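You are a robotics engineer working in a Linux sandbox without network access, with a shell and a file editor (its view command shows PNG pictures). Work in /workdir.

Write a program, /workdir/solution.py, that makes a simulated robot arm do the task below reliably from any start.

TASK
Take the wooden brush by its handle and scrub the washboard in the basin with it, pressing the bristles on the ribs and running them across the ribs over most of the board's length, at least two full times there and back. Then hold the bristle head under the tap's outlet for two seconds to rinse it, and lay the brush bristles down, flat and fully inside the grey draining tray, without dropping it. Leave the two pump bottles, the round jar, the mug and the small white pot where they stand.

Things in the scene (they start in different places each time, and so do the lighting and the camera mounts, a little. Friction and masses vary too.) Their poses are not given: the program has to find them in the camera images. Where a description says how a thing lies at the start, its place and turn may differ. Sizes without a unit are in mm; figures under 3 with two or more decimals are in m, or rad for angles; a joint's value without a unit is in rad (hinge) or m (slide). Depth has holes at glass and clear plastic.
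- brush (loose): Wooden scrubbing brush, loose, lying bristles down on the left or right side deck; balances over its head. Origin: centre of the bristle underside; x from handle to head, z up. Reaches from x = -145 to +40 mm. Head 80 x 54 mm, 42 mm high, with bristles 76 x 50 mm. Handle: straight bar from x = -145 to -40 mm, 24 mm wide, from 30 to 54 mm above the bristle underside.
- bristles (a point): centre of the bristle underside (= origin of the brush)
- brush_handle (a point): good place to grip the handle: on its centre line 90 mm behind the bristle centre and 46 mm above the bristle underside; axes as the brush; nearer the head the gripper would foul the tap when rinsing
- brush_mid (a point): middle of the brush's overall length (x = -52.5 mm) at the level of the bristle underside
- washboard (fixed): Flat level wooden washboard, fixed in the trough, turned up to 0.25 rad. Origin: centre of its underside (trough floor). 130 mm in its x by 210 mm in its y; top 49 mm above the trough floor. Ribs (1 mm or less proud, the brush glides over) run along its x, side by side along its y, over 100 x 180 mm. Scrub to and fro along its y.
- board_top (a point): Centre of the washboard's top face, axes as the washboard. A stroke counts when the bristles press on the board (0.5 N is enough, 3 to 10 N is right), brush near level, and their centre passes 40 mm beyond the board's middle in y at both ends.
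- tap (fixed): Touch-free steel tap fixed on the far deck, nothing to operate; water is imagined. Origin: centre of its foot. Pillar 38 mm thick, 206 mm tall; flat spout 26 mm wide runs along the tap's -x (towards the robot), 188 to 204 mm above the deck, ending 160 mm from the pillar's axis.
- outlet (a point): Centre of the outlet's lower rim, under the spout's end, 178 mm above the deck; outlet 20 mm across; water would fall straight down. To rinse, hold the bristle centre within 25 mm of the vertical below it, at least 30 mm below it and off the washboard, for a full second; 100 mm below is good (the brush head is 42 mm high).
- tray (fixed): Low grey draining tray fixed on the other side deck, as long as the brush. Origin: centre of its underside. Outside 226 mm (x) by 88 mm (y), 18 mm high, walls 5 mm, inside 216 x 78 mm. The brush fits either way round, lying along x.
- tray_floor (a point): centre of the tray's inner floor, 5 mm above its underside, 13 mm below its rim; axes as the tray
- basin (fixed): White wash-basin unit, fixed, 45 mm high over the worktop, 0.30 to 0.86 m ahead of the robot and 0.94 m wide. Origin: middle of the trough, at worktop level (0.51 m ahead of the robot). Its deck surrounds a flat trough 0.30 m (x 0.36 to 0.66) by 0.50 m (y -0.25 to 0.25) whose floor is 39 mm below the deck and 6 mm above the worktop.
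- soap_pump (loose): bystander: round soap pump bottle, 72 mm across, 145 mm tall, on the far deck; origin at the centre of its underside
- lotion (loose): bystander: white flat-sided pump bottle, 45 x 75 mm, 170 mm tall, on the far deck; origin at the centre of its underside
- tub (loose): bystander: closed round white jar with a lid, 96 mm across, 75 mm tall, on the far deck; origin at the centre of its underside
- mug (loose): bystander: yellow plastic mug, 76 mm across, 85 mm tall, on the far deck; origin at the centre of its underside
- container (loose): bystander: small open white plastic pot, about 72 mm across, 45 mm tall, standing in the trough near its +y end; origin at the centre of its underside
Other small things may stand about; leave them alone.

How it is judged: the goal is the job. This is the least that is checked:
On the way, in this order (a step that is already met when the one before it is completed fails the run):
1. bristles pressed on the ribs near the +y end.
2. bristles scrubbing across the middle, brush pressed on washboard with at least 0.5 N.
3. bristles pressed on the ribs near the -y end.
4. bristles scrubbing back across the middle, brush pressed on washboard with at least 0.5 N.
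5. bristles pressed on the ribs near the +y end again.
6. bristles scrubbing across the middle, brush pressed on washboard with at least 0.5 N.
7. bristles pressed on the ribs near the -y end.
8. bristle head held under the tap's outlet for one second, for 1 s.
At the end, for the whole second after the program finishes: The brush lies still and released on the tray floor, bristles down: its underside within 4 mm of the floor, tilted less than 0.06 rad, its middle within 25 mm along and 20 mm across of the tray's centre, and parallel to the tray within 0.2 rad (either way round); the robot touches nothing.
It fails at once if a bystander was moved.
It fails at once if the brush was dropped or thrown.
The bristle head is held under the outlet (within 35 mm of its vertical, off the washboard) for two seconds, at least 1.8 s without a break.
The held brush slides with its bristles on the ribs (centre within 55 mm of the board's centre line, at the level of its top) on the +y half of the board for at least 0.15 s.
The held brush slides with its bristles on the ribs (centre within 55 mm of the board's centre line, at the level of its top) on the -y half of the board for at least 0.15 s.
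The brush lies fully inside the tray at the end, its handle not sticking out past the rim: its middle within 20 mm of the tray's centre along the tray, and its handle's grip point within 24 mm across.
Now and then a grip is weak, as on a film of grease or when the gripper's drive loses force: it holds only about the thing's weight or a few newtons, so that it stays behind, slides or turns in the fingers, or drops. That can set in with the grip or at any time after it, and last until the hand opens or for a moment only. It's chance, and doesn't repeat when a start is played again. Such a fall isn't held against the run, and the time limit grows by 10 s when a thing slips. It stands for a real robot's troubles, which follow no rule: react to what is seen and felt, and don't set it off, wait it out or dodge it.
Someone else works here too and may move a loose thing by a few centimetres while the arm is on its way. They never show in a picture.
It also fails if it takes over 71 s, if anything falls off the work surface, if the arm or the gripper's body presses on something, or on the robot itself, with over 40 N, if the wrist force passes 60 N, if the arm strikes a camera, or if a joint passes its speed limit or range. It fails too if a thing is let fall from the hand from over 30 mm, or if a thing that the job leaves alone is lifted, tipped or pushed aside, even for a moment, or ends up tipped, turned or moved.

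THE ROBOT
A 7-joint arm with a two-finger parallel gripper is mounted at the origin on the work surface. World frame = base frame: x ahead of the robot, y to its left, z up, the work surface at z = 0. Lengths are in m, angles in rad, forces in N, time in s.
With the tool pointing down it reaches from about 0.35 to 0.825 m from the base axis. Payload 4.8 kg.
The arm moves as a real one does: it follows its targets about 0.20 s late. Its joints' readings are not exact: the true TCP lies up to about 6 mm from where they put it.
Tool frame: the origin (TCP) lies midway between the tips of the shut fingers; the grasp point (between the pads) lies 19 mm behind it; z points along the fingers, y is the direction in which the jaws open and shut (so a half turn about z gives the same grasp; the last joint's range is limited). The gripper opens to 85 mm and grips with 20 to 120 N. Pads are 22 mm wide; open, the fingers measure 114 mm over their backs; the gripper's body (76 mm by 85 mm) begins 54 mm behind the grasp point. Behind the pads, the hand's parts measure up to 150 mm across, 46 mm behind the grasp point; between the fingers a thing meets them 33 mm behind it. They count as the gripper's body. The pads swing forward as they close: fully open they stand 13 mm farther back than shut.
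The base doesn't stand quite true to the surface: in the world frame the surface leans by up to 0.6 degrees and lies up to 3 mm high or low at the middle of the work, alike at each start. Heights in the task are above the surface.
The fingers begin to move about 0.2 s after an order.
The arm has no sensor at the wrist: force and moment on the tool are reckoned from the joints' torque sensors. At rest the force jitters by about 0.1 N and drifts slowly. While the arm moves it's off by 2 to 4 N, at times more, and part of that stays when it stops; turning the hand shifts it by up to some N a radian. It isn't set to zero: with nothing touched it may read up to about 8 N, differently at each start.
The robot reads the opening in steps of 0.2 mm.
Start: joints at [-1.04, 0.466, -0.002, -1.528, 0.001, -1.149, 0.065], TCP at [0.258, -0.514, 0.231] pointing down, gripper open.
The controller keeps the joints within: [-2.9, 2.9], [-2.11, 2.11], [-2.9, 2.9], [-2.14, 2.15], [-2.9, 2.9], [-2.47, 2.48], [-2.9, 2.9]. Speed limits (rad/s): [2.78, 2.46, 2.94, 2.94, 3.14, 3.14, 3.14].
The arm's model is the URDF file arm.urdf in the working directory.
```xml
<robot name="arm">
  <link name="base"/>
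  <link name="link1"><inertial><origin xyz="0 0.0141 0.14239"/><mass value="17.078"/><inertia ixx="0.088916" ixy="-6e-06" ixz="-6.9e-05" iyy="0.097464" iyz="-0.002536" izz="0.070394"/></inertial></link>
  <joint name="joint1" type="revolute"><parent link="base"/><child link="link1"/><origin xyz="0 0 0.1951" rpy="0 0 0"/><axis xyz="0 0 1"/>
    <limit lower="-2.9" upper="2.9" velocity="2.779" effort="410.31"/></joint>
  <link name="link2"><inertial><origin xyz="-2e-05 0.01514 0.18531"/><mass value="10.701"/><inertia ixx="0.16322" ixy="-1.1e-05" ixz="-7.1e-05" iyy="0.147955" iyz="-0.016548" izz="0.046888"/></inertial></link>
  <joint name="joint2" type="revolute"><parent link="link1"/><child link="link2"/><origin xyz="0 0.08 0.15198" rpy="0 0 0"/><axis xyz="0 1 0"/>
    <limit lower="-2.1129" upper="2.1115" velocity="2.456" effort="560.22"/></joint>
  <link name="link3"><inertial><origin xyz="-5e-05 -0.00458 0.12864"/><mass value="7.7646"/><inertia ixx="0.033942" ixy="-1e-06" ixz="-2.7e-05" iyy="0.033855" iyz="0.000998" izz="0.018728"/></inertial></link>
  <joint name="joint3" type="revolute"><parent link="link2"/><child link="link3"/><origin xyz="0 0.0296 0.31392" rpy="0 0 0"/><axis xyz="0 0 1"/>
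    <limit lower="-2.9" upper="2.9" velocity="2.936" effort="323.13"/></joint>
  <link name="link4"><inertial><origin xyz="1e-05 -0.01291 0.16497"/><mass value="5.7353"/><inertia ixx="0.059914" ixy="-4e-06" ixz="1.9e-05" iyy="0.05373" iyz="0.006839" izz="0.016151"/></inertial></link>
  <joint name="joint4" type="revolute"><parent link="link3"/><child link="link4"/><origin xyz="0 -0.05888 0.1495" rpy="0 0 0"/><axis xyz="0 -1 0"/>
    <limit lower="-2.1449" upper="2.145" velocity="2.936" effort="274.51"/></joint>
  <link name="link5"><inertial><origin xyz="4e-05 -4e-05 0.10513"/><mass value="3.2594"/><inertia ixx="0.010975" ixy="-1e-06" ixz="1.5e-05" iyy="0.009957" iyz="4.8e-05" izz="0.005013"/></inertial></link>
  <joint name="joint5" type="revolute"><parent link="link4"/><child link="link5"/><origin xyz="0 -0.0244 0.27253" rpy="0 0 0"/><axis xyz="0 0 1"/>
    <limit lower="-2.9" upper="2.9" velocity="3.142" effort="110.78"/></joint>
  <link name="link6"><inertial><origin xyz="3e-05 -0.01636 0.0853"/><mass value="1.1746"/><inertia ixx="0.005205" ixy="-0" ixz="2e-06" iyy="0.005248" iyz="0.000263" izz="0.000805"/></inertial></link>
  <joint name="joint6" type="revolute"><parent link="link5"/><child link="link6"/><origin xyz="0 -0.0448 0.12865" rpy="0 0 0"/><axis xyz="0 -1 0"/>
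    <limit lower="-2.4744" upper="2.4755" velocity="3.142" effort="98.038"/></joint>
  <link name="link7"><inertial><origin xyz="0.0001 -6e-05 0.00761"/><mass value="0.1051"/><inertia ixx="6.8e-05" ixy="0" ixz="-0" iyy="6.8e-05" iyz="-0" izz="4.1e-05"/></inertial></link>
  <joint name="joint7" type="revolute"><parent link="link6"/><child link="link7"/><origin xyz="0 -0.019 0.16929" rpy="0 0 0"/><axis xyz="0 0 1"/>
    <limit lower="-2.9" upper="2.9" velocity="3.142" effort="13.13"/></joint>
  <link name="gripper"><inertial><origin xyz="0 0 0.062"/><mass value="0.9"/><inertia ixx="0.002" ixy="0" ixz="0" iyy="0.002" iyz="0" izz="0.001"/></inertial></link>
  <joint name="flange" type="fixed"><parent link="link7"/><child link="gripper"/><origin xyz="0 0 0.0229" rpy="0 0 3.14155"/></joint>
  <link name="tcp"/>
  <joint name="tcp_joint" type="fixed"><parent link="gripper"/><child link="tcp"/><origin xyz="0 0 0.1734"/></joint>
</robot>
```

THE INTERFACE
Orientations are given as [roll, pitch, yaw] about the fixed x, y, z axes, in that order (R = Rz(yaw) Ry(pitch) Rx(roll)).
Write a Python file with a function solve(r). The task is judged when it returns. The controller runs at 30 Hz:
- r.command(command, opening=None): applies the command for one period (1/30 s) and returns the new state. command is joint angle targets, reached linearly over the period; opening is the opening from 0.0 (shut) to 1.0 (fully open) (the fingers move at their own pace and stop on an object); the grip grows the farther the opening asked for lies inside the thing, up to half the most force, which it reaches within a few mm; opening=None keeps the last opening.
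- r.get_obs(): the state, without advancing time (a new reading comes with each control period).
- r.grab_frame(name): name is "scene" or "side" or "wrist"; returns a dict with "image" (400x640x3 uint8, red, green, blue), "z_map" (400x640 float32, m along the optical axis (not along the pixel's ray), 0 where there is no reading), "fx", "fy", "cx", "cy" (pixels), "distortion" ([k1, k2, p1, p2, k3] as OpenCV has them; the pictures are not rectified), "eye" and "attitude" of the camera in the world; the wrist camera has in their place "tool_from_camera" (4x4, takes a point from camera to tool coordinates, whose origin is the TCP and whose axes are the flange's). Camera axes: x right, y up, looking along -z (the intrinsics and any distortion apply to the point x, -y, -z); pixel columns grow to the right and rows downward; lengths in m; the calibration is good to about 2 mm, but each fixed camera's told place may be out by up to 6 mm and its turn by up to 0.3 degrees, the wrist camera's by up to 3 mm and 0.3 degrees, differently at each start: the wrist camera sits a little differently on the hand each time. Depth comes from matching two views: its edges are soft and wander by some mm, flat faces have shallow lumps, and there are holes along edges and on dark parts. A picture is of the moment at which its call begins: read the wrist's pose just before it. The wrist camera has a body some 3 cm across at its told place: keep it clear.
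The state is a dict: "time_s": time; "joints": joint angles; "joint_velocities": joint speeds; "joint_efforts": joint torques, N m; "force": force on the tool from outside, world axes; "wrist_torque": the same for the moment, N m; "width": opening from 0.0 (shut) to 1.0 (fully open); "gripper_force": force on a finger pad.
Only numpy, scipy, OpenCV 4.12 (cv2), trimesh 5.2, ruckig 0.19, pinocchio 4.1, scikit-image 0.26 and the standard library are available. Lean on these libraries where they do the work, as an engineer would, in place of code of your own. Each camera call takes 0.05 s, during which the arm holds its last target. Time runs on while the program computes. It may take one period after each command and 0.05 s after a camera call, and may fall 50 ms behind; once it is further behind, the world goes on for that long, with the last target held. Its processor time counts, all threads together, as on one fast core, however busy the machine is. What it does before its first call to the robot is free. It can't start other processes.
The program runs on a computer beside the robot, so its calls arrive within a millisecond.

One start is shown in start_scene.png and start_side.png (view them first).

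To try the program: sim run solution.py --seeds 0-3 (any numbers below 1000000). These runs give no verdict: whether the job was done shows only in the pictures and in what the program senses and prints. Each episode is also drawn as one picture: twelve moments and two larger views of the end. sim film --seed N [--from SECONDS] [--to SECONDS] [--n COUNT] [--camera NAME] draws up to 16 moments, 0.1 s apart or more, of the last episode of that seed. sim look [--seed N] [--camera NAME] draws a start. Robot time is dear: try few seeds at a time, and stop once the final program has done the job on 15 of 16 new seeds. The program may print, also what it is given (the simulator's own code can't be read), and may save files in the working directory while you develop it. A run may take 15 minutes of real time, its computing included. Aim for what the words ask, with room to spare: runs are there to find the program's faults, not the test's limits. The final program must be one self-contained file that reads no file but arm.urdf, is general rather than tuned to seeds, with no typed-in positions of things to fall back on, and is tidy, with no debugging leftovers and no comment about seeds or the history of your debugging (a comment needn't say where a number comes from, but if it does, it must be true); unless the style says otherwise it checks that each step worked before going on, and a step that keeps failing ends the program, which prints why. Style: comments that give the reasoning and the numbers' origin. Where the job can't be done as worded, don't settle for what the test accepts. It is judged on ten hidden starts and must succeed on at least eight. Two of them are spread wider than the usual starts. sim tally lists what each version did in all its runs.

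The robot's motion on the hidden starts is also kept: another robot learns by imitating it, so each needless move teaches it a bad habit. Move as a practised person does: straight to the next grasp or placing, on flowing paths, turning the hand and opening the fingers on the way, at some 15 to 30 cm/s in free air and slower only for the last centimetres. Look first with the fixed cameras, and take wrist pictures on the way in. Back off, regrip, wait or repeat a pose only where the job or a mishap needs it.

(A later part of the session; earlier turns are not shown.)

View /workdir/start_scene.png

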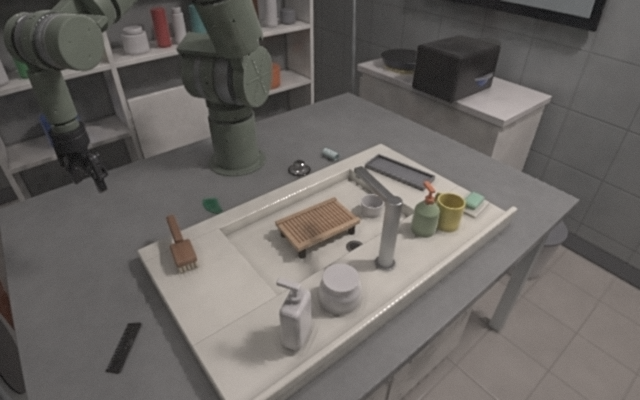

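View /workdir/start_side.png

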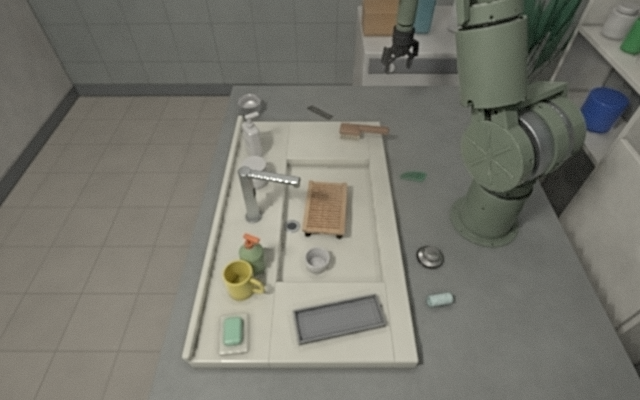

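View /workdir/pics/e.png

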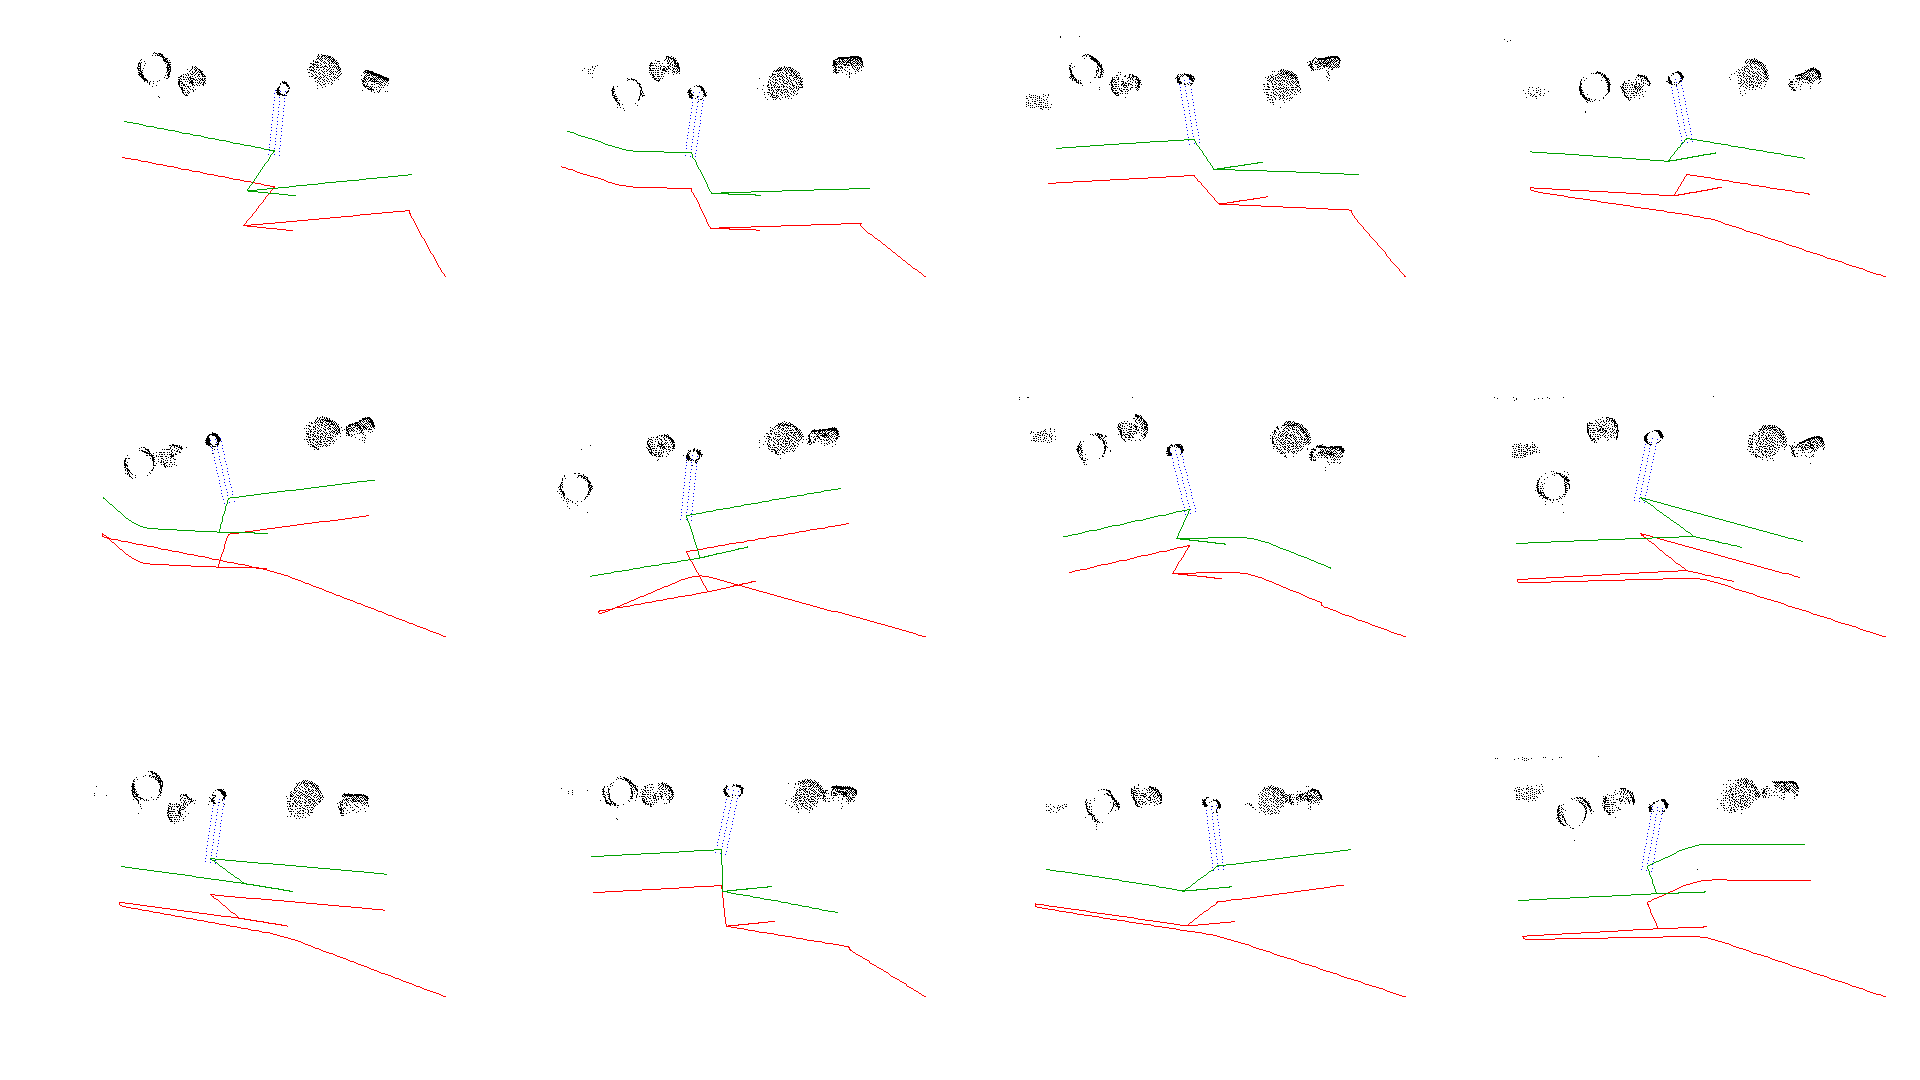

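```bash
cd /workdir; python - <<'E'
s=open('solution.py').read()
def rep(a,b):
    global s
    assert s.count(a)==1,a
    s=s.replace(a,b)
rep('''        self.obstacles = [(cKDTree(apply''','''        neighbours = cKDTree(points).query(points, k=5)[0][:, -1]
        points = points[neighbours < 0.015]                         # lone points are depth noise
        self.obstacles = [(cKDTree(apply''')
rep('''0)) + 0.008
    return np.clip((np.hypot(*wrist[:2]) - nearest) / 0.11,''','''0)) + 0.012
    return np.clip((np.hypot(*wrist[:2]) - nearest) / 0.10,''')
rep('''min(0.42, np.hypot(*start[:2]), np.hypot(*hand[:2, 3])) - 0.02''','''min(0.42 + 0.1 * min(start[6], swivel), np.hypot(*start[:2]),
                           np.hypot(*hand[:2, 3])) - 0.02''')
rep('''    def merged(self, views, step, wood_only=False):
        """Points of the fixed views, each view levelled to the common deck plane."""
        clouds = [view.points(step, wood_only) for view in views]
        for view, points in zip(views, clouds):
            points[:, 2] = view.height(points) + points[:, :2] @ self.deck[:2] + self.deck[2]
        return np.vstack(clouds)
''','''    def levelled(self, view, step, wood_only=False):
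        """A fixed view's points, moved from its own deck plane to the common one."""
        points = view.points(step, wood_only)
        points[:, 2] = view.height(points) + points[:, :2] @ self.deck[:2] + self.deck[2]
        return points
''')
rep('''        wood = self.loose_wood(self.merged(views, 1, wood_only=True))
        # Near the basin, and lower than the soap bottle's orange pump.
        wood = largest_cluster(wood[(abs(wood[:, 0] - 0.5) < 0.35) & (abs(wood[:, 1]) < 0.6)
                                    & (wood[:, 2] > 0.01) & (wood[:, 2] < DECK_Z + 0.095)])
        return fit_brush(wood, brush_guesses(wood), free, 0.004)
''','''        """The views disagree by up to 1 cm, so the one that shows more of the brush decides."""
        clusters = []
        for view in views:
            wood = self.loose_wood(self.levelled(view, 1, wood_only=True))
            # On or near the basin, and lower than the soap bottle's orange pump.
            near = box_distance(wood[:, :2] - [np.mean(BASIN_X), 0],
                                np.array([np.ptp(BASIN_X) / 2, BASIN_HALF_Y])) < 0.12
            clusters.append(largest_cluster(
                wood[near & (wood[:, 2] > 0.01) & (wood[:, 2] < DECK_Z + 0.095)]))
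        for wood in sorted(clusters, key=len, reverse=True):
            brush = fit_brush(wood, brush_guesses(wood), free, 0.003)
            if brush is not None:
                return brush
        return None
''')
rep("self.merged(views, 2)","np.vstack([self.levelled(view, 2) for view in views])")
open('solution.py','w').write(s)
E
OMP_NUM_THREADS=1 python dev/t4.py
cat > dev/wrap.py <<'E'

# ======== development wrapper ========
import pickle, os, time, traceback
np.set_printoptions(precision=4, suppress=True, linewidth=170)
class Rec:
    def __init__(s,r):s.r=r;s.log=[];s.frames=[];s.marks=[];s.hook=None
    def get_obs(s):return s.r.get_obs()
    def command(s,q,opening=None):
        if s.hook:opening=s.hook(s,opening)
        o=s.r.command(q,opening);s.log.append((np.array(q),opening,o));return o
    def grab_frame(s,n):
        o=s.r.get_obs();f=s.r.grab_frame(n);s.frames.append((n,o,f));return f
HOOK=None
def solve(r):
    R=Rec(r);j=Job(R);R.job=j;R.hook=HOOK;R.phase=None;info=[]
    now=lambda:j.arm.state['time_s']
    def spy(name):
        f=getattr(j,name)
        def g(*a,**k):
            R.marks.append((name,now(),len(R.log)));R.phase=(name,now())
            try:out=f(*a,**k)
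            finally:R.marks.append(('/'+name,now(),len(R.log)))
            if name=='measure_board':info.append('board z %.4f'%j.board[2,3])
            if name=='stroke' and not out:info.append('BAD STROKE')
            if name=='pick':info.append('brush %s %s lean %.2f'%(j.brush[:3,3],rpy_of(j.brush),rpy_of(j.grip)[1]))
            if name=='survey':info.append('fixed brush %s %.2f tray %s %.2f board %s outlet %s'%(j.brush[:3,3],rpy_of(j.brush)[2],j.tray[:3,3],rpy_of(j.tray)[2],j.board[:3,3],j.outlet[:2,3]))
            if name=='release':info.append('release: brush in tray frame %s'%(inv(j.tray)@j.brush@pose(BRUSH_MID))[:3,3])
            if name=='lies_in_tray':
                l=inv(j.tray)@j.brush@pose(BRUSH_MID);info.append('tray %s %.2f  final %s %s %s'%(j.tray[:3,3],rpy_of(j.tray)[2],l[:3,3],rpy_of(l),out))
            return out
        setattr(j,name,g)
    for n in'survey pick scrub stroke rinse lay release recover put_down search measure_board lies_in_tray'.split():spy(n)
    sh=j.see_held;pit=[]
    def g(v):
        h=sh(v);pit.append('%.1f:'%now()+('None' if h is None else '%.3f'%rpy_of(inv(h))[1]));return h
    j.see_held=g
    try:j.run();print('DONE %.1f'%now())
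    except Failure as e:print('Stopped:',e)
    except Exception:print(traceback.format_exc())
    for i in info:print(i)
    print(' '.join(pit))
    fn='/workdir/data/run_%d.pkl'%(time.time()*1000%1e8);print(fn)
    M=R.marks;F=np.array([l[2]['force'][2] for l in R.log])
    st=[m[2] for m in M if m[0]=='stroke'];en=[m[2] for m in M if m[0]=='/stroke'];ri=[m[2] for m in M if m[0]=='rinse']
    if st and ri:
        z=F[ri[0]+12:ri[0]+30].mean();f=np.convolve(F[st[0]:en[-1]]-z,np.ones(3)/3,'valid')
        print('press vs after-lift zero: pct',np.percentile(f,[0,5,50,95,100]).round(1),'in 3-10: %.2f'%np.mean((f>3)&(f<10)))
    pickle.dump((R.log,R.frames,M),open(fn,'wb'))
E
cat solution.py dev/wrap.py > dev/run.py; sim run dev/run.py --seeds 2-3 --film
```

```text
00 0.28 [1. 3. 3. 1.] lean -0.12 q3 -0.73 q4 -2.02 clear [0.037 0.043] T 9.8 brush [ 0.513 -0.427  0.038] -0.16 [0.594 0.292] [ 0.47  -0.084]
01 0.25 [ 1.  2.  2. 11.] lean -0.12 q3 -0.78 q4 -2.03 clear [0.037 0.044] T 9.3 brush [ 0.477 -0.378  0.045] -0.29 [0.57 0.39] [ 0.468 -0.046]
02 0.25 [1. 3. 3. 1.] lean -0.12 q3 -0.13 q4 -2.05 clear [0.038 0.048] T 9.4 brush [ 0.504 -0.391  0.043] -0.18 [0.528 0.37 ] [ 0.54 -0.1 ]
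03 0.25 [11.  3.  2.  1.] lean -0.12 q3 -0.03 q4 -2.08 clear [0.037 0.08 ] T 11.6 brush [0.572 0.373 0.046] 0.01 [ 0.502 -0.318] [ 0.562 -0.034]
04 0.26 [12. 13.  3.  1.] lean -0.12 q3 -0.26 q4 -2.05 clear [0.037 0.036] T 11.6 brush [0.604 0.342 0.045] 0.00 [ 0.598 -0.328] [ 0.522 -0.014]
05 0.25 [12.  3.  2.  1.] lean -0.12 q3 -0.85 q4 -2.07 clear [0.037 0.057] T 11.5 brush [0.413 0.324 0.045] 0.22 [ 0.578 -0.314] [ 0.474 -0.014]
06 0.24 [1. 2. 3. 1.] lean -0.12 q3 -0.71 q4 -2.05 clear [0.037 0.09 ] T 9.3 brush [ 0.425 -0.336  0.046] -0.39 [0.456 0.332] [ 0.5   -0.008]
07 0.25 [10.  2.  2.  1.] lean -0.12 q3 -0.39 q4 -2.11 clear [0.037 0.046] T 12.4 brush [0.495 0.409 0.049] 0.02 [ 0.444 -0.302] [ 0.498 -0.1  ]
08 0.23 [11.  3.  2.  1.] lean -0.12 q3 -0.08 q4 -2.08 clear [0.037 0.072] T 11.6 brush [0.581 0.296 0.043] -0.06 [ 0.512 -0.364] [ 0.534 -0.078]
09 0.23 [1. 2. 2. 1.] lean -0.12 q3 -0.22 q4 -2.05 clear [0.037 0.065] T 9.6 brush [ 0.468 -0.295  0.04 ] 0.30 [0.556 0.318] [ 0.532 -0.072]
10 0.24 [11.  2.  2.  1.] lean -0.12 q3 -0.20 q4 -2.08 clear [0.037 0.061] T 11.9 brush [0.58  0.385 0.047] -0.29 [ 0.574 -0.366] [ 0.532 -0.024]
11 0.23 [11.  2.  2.  1.] lean -0.12 q3 -0.26 q4 -2.11 clear [0.037 0.057] T 12.0 brush [0.501 0.406 0.051] 0.14 [ 0.586 -0.32 ] [ 0.522 -0.008]
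seed 2: ran (24.12 s, 0.18 s of it while the program computed)
  peaks (forces smoothed over 0.04 s; joint_speed as a share of its limit): {'wrist_N': 9.25, 'joint_speed': 0.26}; upsets: ['brush was moved 19 mm at 1.4 s']
  printed:
    DONE 22.8
    fixed brush [ 0.5042 -0.3909  0.043 ] -0.18 tray [0.528  0.37   0.0541] -0.23 board [ 0.54   -0.1     0.0554] outlet [0.6015 0.0152]
    brush [ 0.5289 -0.4072  0.044 ] [ 0.      0.     -0.1609] lean -0.12
    board z 0.0564
    BAD STROKE
    release: brush in tray frame [-0.0001  0.0004  0.0004]
    tray [0.5237 0.3716 0.0529] -0.22  final [ 0.0031  0.0006 -0.0004] [ 0.     -0.      0.0166] True
    3.3:-0.123 4.5:-0.124 8.0:-0.112 9.3:-0.093 10.7:-0.097 12.0:-0.093 13.4:-0.095 14.7:-0.087 15.3:-0.101 16.3:-0.101 16.7:-0.100 17.0:-0.099 17.4:-0.101 17.7:-0.100 18.1:-0.102 18.4:-0.102 19.6:-0.103 20.6:-0.101
    /workdir/data/run_15232915.pkl
    press vs after-lift zero: pct [0.3 1.6 6.  8.4 9.6] in 3-10: 0.82
seed 3: ran (26.42 s, 0.26 s of it while the program computed)
  peaks (forces smoothed over 0.04 s; joint_speed as a share of its limit): {'wrist_N': 8.71, 'joint_speed': 0.45}; upsets: ['brush was moved 25 mm at 0.8 s']
  printed:
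    DONE 25.0
    fixed brush [ 0.4775 -0.3781  0.0446] -0.29 tray [0.57   0.39   0.0515] -0.16 board [ 0.468  -0.046   0.0558] outlet [0.5692 0.0729]
    brush [ 0.4739 -0.3551  0.0455] [ 0.     0.    -0.243] lean -0.12
    board z 0.0580
    BAD STROKE
    BAD STROKE
    release: brush in tray frame [0.0011 0.0013 0.    ]
    tray [0.5709 0.3922 0.0529] -0.16  final [ 0.0025 -0.0027 -0.    ] [ 0.    -0.     0.002] True
    3.2:-0.128 4.4:-0.127 7.5:-0.107 8.9:-0.123 10.2:-0.108 11.6:-0.091 12.9:-0.091 14.3:-0.104 15.6:-0.086 17.0:-0.085 17.6:-0.096 18.6:-0.097 19.0:-0.097 19.3:-0.097 19.7:-0.099 20.0:-0.100 20.4:-0.098 20.7:-0.098 21.7:-0.099 22.8:-0.100
    /workdir/data/run_15229809.pkl
    press vs after-lift zero: pct [-1.3 -0.7  6.1  9.5 10.7] in 3-10: 0.63
seed 2 drawn, picture: /workdir/pics/film_16_2.png
seed 3 drawn, picture: /workdir/pics/film_16_3.png
2 run
```

```bash
cd /workdir; cat > dev/a6.py <<'E'
import pickle,sys,numpy as np,pinocchio as pin,cv2
from plot import plot
m=pin.buildModelFromUrdf('arm.urdf');d=m.createData();f=m.getFrameId('tcp');ims=[]
def z(q):
    pin.framesForwardKinematics(m,d,q);T=d.oMf[f].homogeneous;return (T@[.12,0,.04,1])[:3]
for fn in sys.argv[1:]:
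    log,fr,M=pickle.load(open(fn,'rb'))
    g=lambda k:np.array([l[2][k] for l in log]);t=g('time_s');C=np.array([l[0] for l in log]);Q=g('joints')
    a=[x[2] for x in M if x[0]=='stroke'][0]-45;b=[x[2] for x in M if x[0]=='/stroke'][-1]+30;k=slice(a,b)
    Z=np.array([z(q) for q in Q]);Zc=np.array([z(q) for q in C]);ZZ=np.c_[Z[:,2],Zc[:,2]][k]*1e3
    Cd=np.stack([np.interp(t-.19,t,C[:,j]) for j in range(7)],1)
    plot(t[k],[('z meas, cmd, y/20',np.c_[ZZ.clip(0,ZZ.min()+9),(Z[k,1]-Z[k,1].min())*50+ZZ.min()]),('Fz, -My/.14',np.c_[g('force')[k,2],-g('wrist_torque')[k,1]/.14]),('err j2 j4 j6 j5',(Q-Cd)[k][:,[1,3,5,4]].clip(-.015,.015))],'pics/a.png',H=230);ims.append(cv2.imread('pics/a.png'))
cv2.imwrite('pics/a.png',np.vstack(ims))
E
python dev/a6.py data/run_15232915.pkl data/run_15229809.pkl
```

View /workdir/pics/a.png

View /workdir/pics/film_16_2.png

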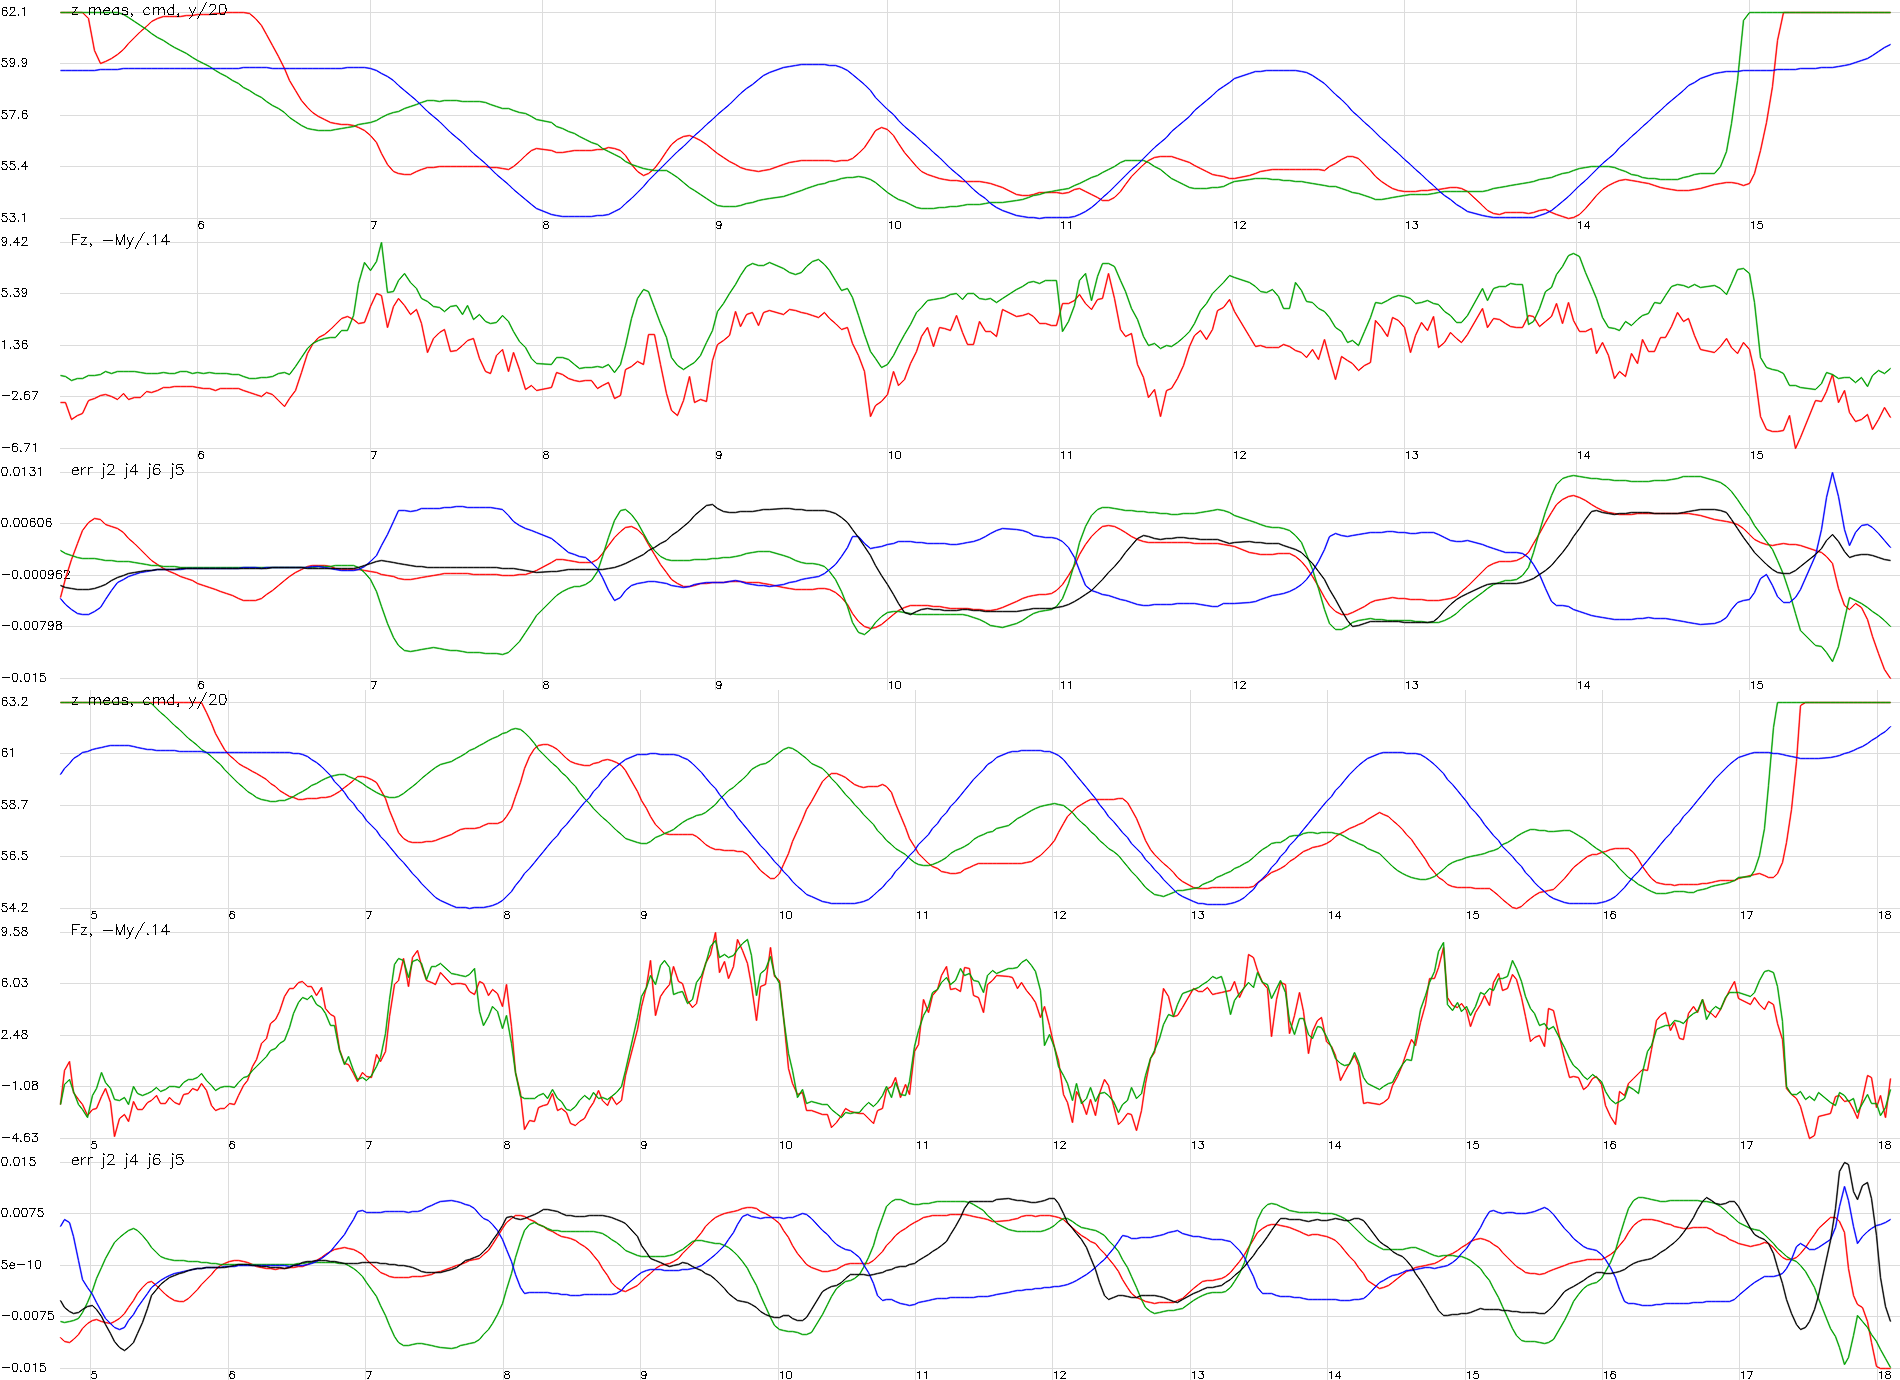

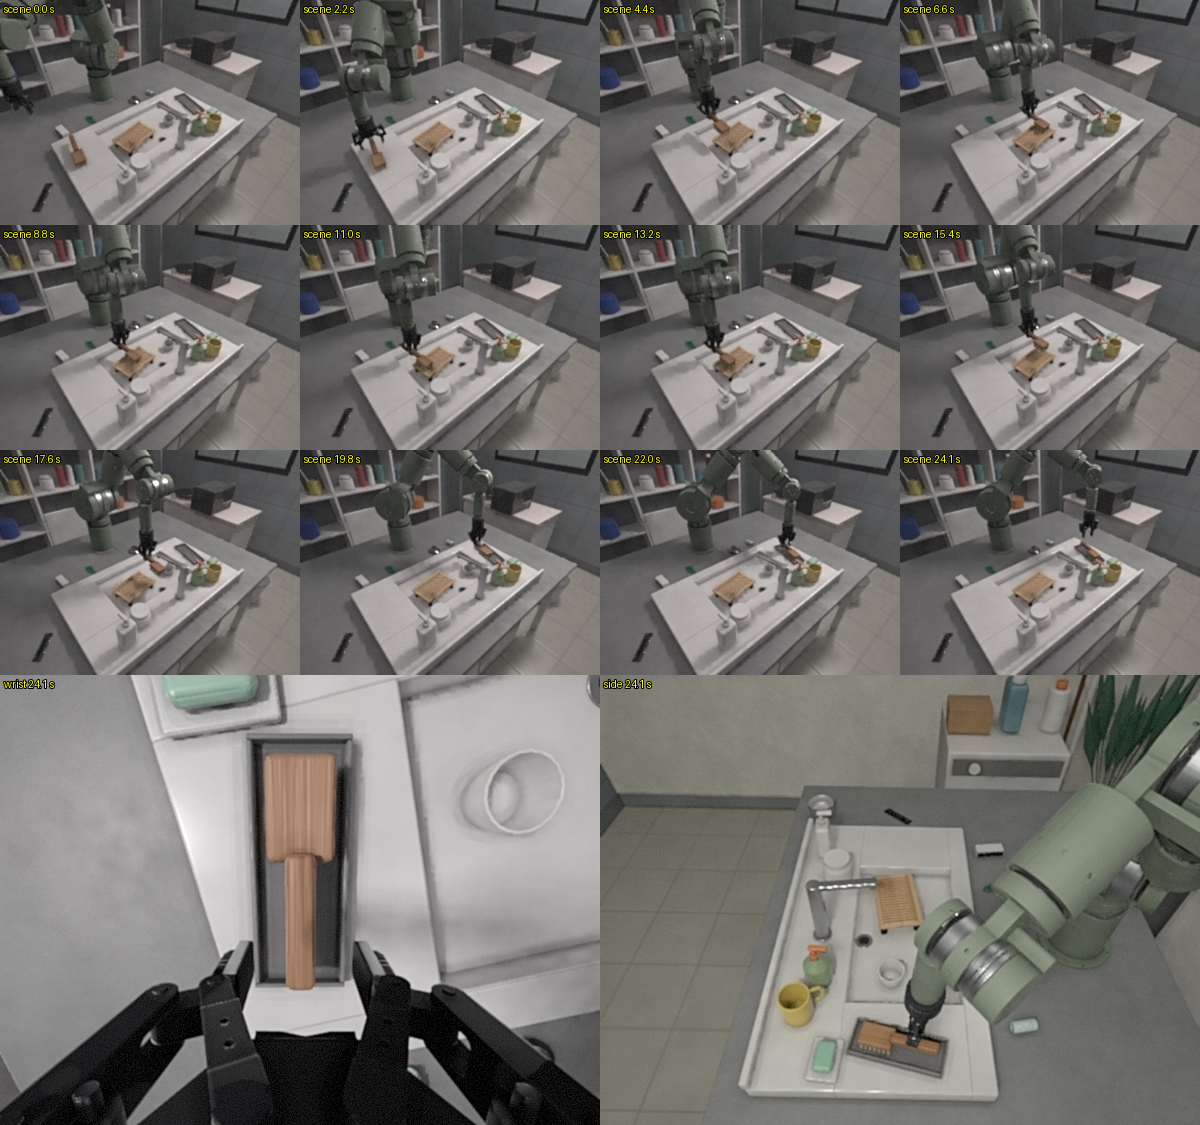

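```bash
cd /workdir; cat > dev/id.py <<'E'
import pickle,sys,numpy as np,pinocchio as pin
from scipy.optimize import least_squares
from scipy.signal import lfilter
from plot import plot
np.set_printoptions(precision=4,suppress=True,linewidth=200)
m=pin.buildModelFromUrdf('arm.urdf');d=m.createData();f=m.getFrameId('tcp')
def load(fn):
    log=pickle.load(open(fn,'rb'))[0]
    g=lambda k:np.array([l[2][k] for l in log]);t=g('time_s');C=np.array([l[0] for l in log]);Q=g('joints');V=g('joint_velocities')
    E=g('joint_efforts')-np.array([pin.computeGeneralizedGravity(m,d,q).copy() for q in Q])
    tt=np.arange(t[0]-.1,t[-1],.002)
    tk=np.c_[t-1/30+1e-6,t].ravel();Ck=np.stack([np.vstack([C[:1],C[:-1]]),C],1).reshape(-1,7)
    return dict(t=t,Q=Q,V=V,E=E,F=g('force'),W=g('wrist_torque'),tt=tt,C0=C,C=np.stack([np.interp(tt,tk,Ck[:,j]) for j in range(7)],1))
def ref(L,dl,t1,t2):
    x=L['C']-L['C'][0]
    for ta in(t1,t2):
        a=np.exp(-.002/abs(ta));x=lfilter([1-a],[1,-a],x,axis=0)
    v=np.gradient(x,.002,axis=0)
    return [np.stack([np.interp(L['t']-dl,L['tt'],y[:,j]) for j in range(7)],1) for y in(x+L['C'][0],v,np.gradient(v,.002,axis=0))]
Ls=[load('data/'+x+'.pkl') for x in('exp1','exp2','run_15232915','run_15229809')]
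def res(p,full=False):
    Rf=[ref(L,*p) for L in Ls];out=[];cos=[]
    for j in(0,1,3,4,5):
        A=[];b=[]
        for L,(r,v,a) in zip(Ls,Rf):
            k=(abs(v).max(1)>.31)|(L['F'][:,2]>10);k=np.nonzero(k[2:]&k[:-2])[0]
            X=np.c_[r[:,j]-L['Q'][:,j],v[:,j]-L['V'][:,j]];A.append(X[k+2]-X[k]);b.append(L['E'][k+2,j]-L['E'][k,j])
        A=np.vstack(A);b=np.concatenate(b);w=np.ones(len(b))
        for _ in range(5):
            co=np.linalg.lstsq(A*w[:,None],b*w,rcond=None)[0];e=b-A@co;w=1/np.sqrt(np.maximum(abs(e)/np.median(abs(e)),1))
        out.append(e/b.std());cos.append((j+1,co,np.median(abs(e))))
    return cos if full else np.concatenate(out)
if __name__=='__main__':
    s=least_squares(res,[.06,.1,.02],bounds=([0,.002,.002],[.3,.3,.3]),loss='soft_l1',f_scale=.1,diff_step=1e-2);print(s.x);cos=res(s.x,1)
    for c in cos:print(c)
    L=Ls[3];r,v,a=ref(L,*s.x);k=(L['t']>4)&(L['t']<18);rows=[]
    for j,co,_ in cos:
        j-=1;rows.append(('j%d effort, integ'%(j+1),np.c_[L['E'][:,j],L['E'][:,j]-np.c_[r[:,j]-L['Q'][:,j],v[:,j]-L['V'][:,j]]@co][k]))
    rows+=[('vref max, vcmd max',np.c_[abs(v).max(1),abs(np.gradient(L['C0'],axis=0)*30).max(1)][k].clip(0,.6)),('F',L['F'][k])];plot(L['t'][k],rows,'pics/a.png')
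E
python dev/id.py
```

View /workdir/pics/a.png

```text
Traceback (most recent call last):
  File "/workdir/dev/id.py", line 34, in <module>
    s=least_squares(res,[.06,.1,.02],bounds=([0,.002,.002],[.3,.3,.3]),loss='soft_l1',f_scale=.1,diff_step=1e-2);print(s.x);cos=res(s.x,1)
ValueError: operands could not be broadcast together with shapes (4765,) (4760,)
```

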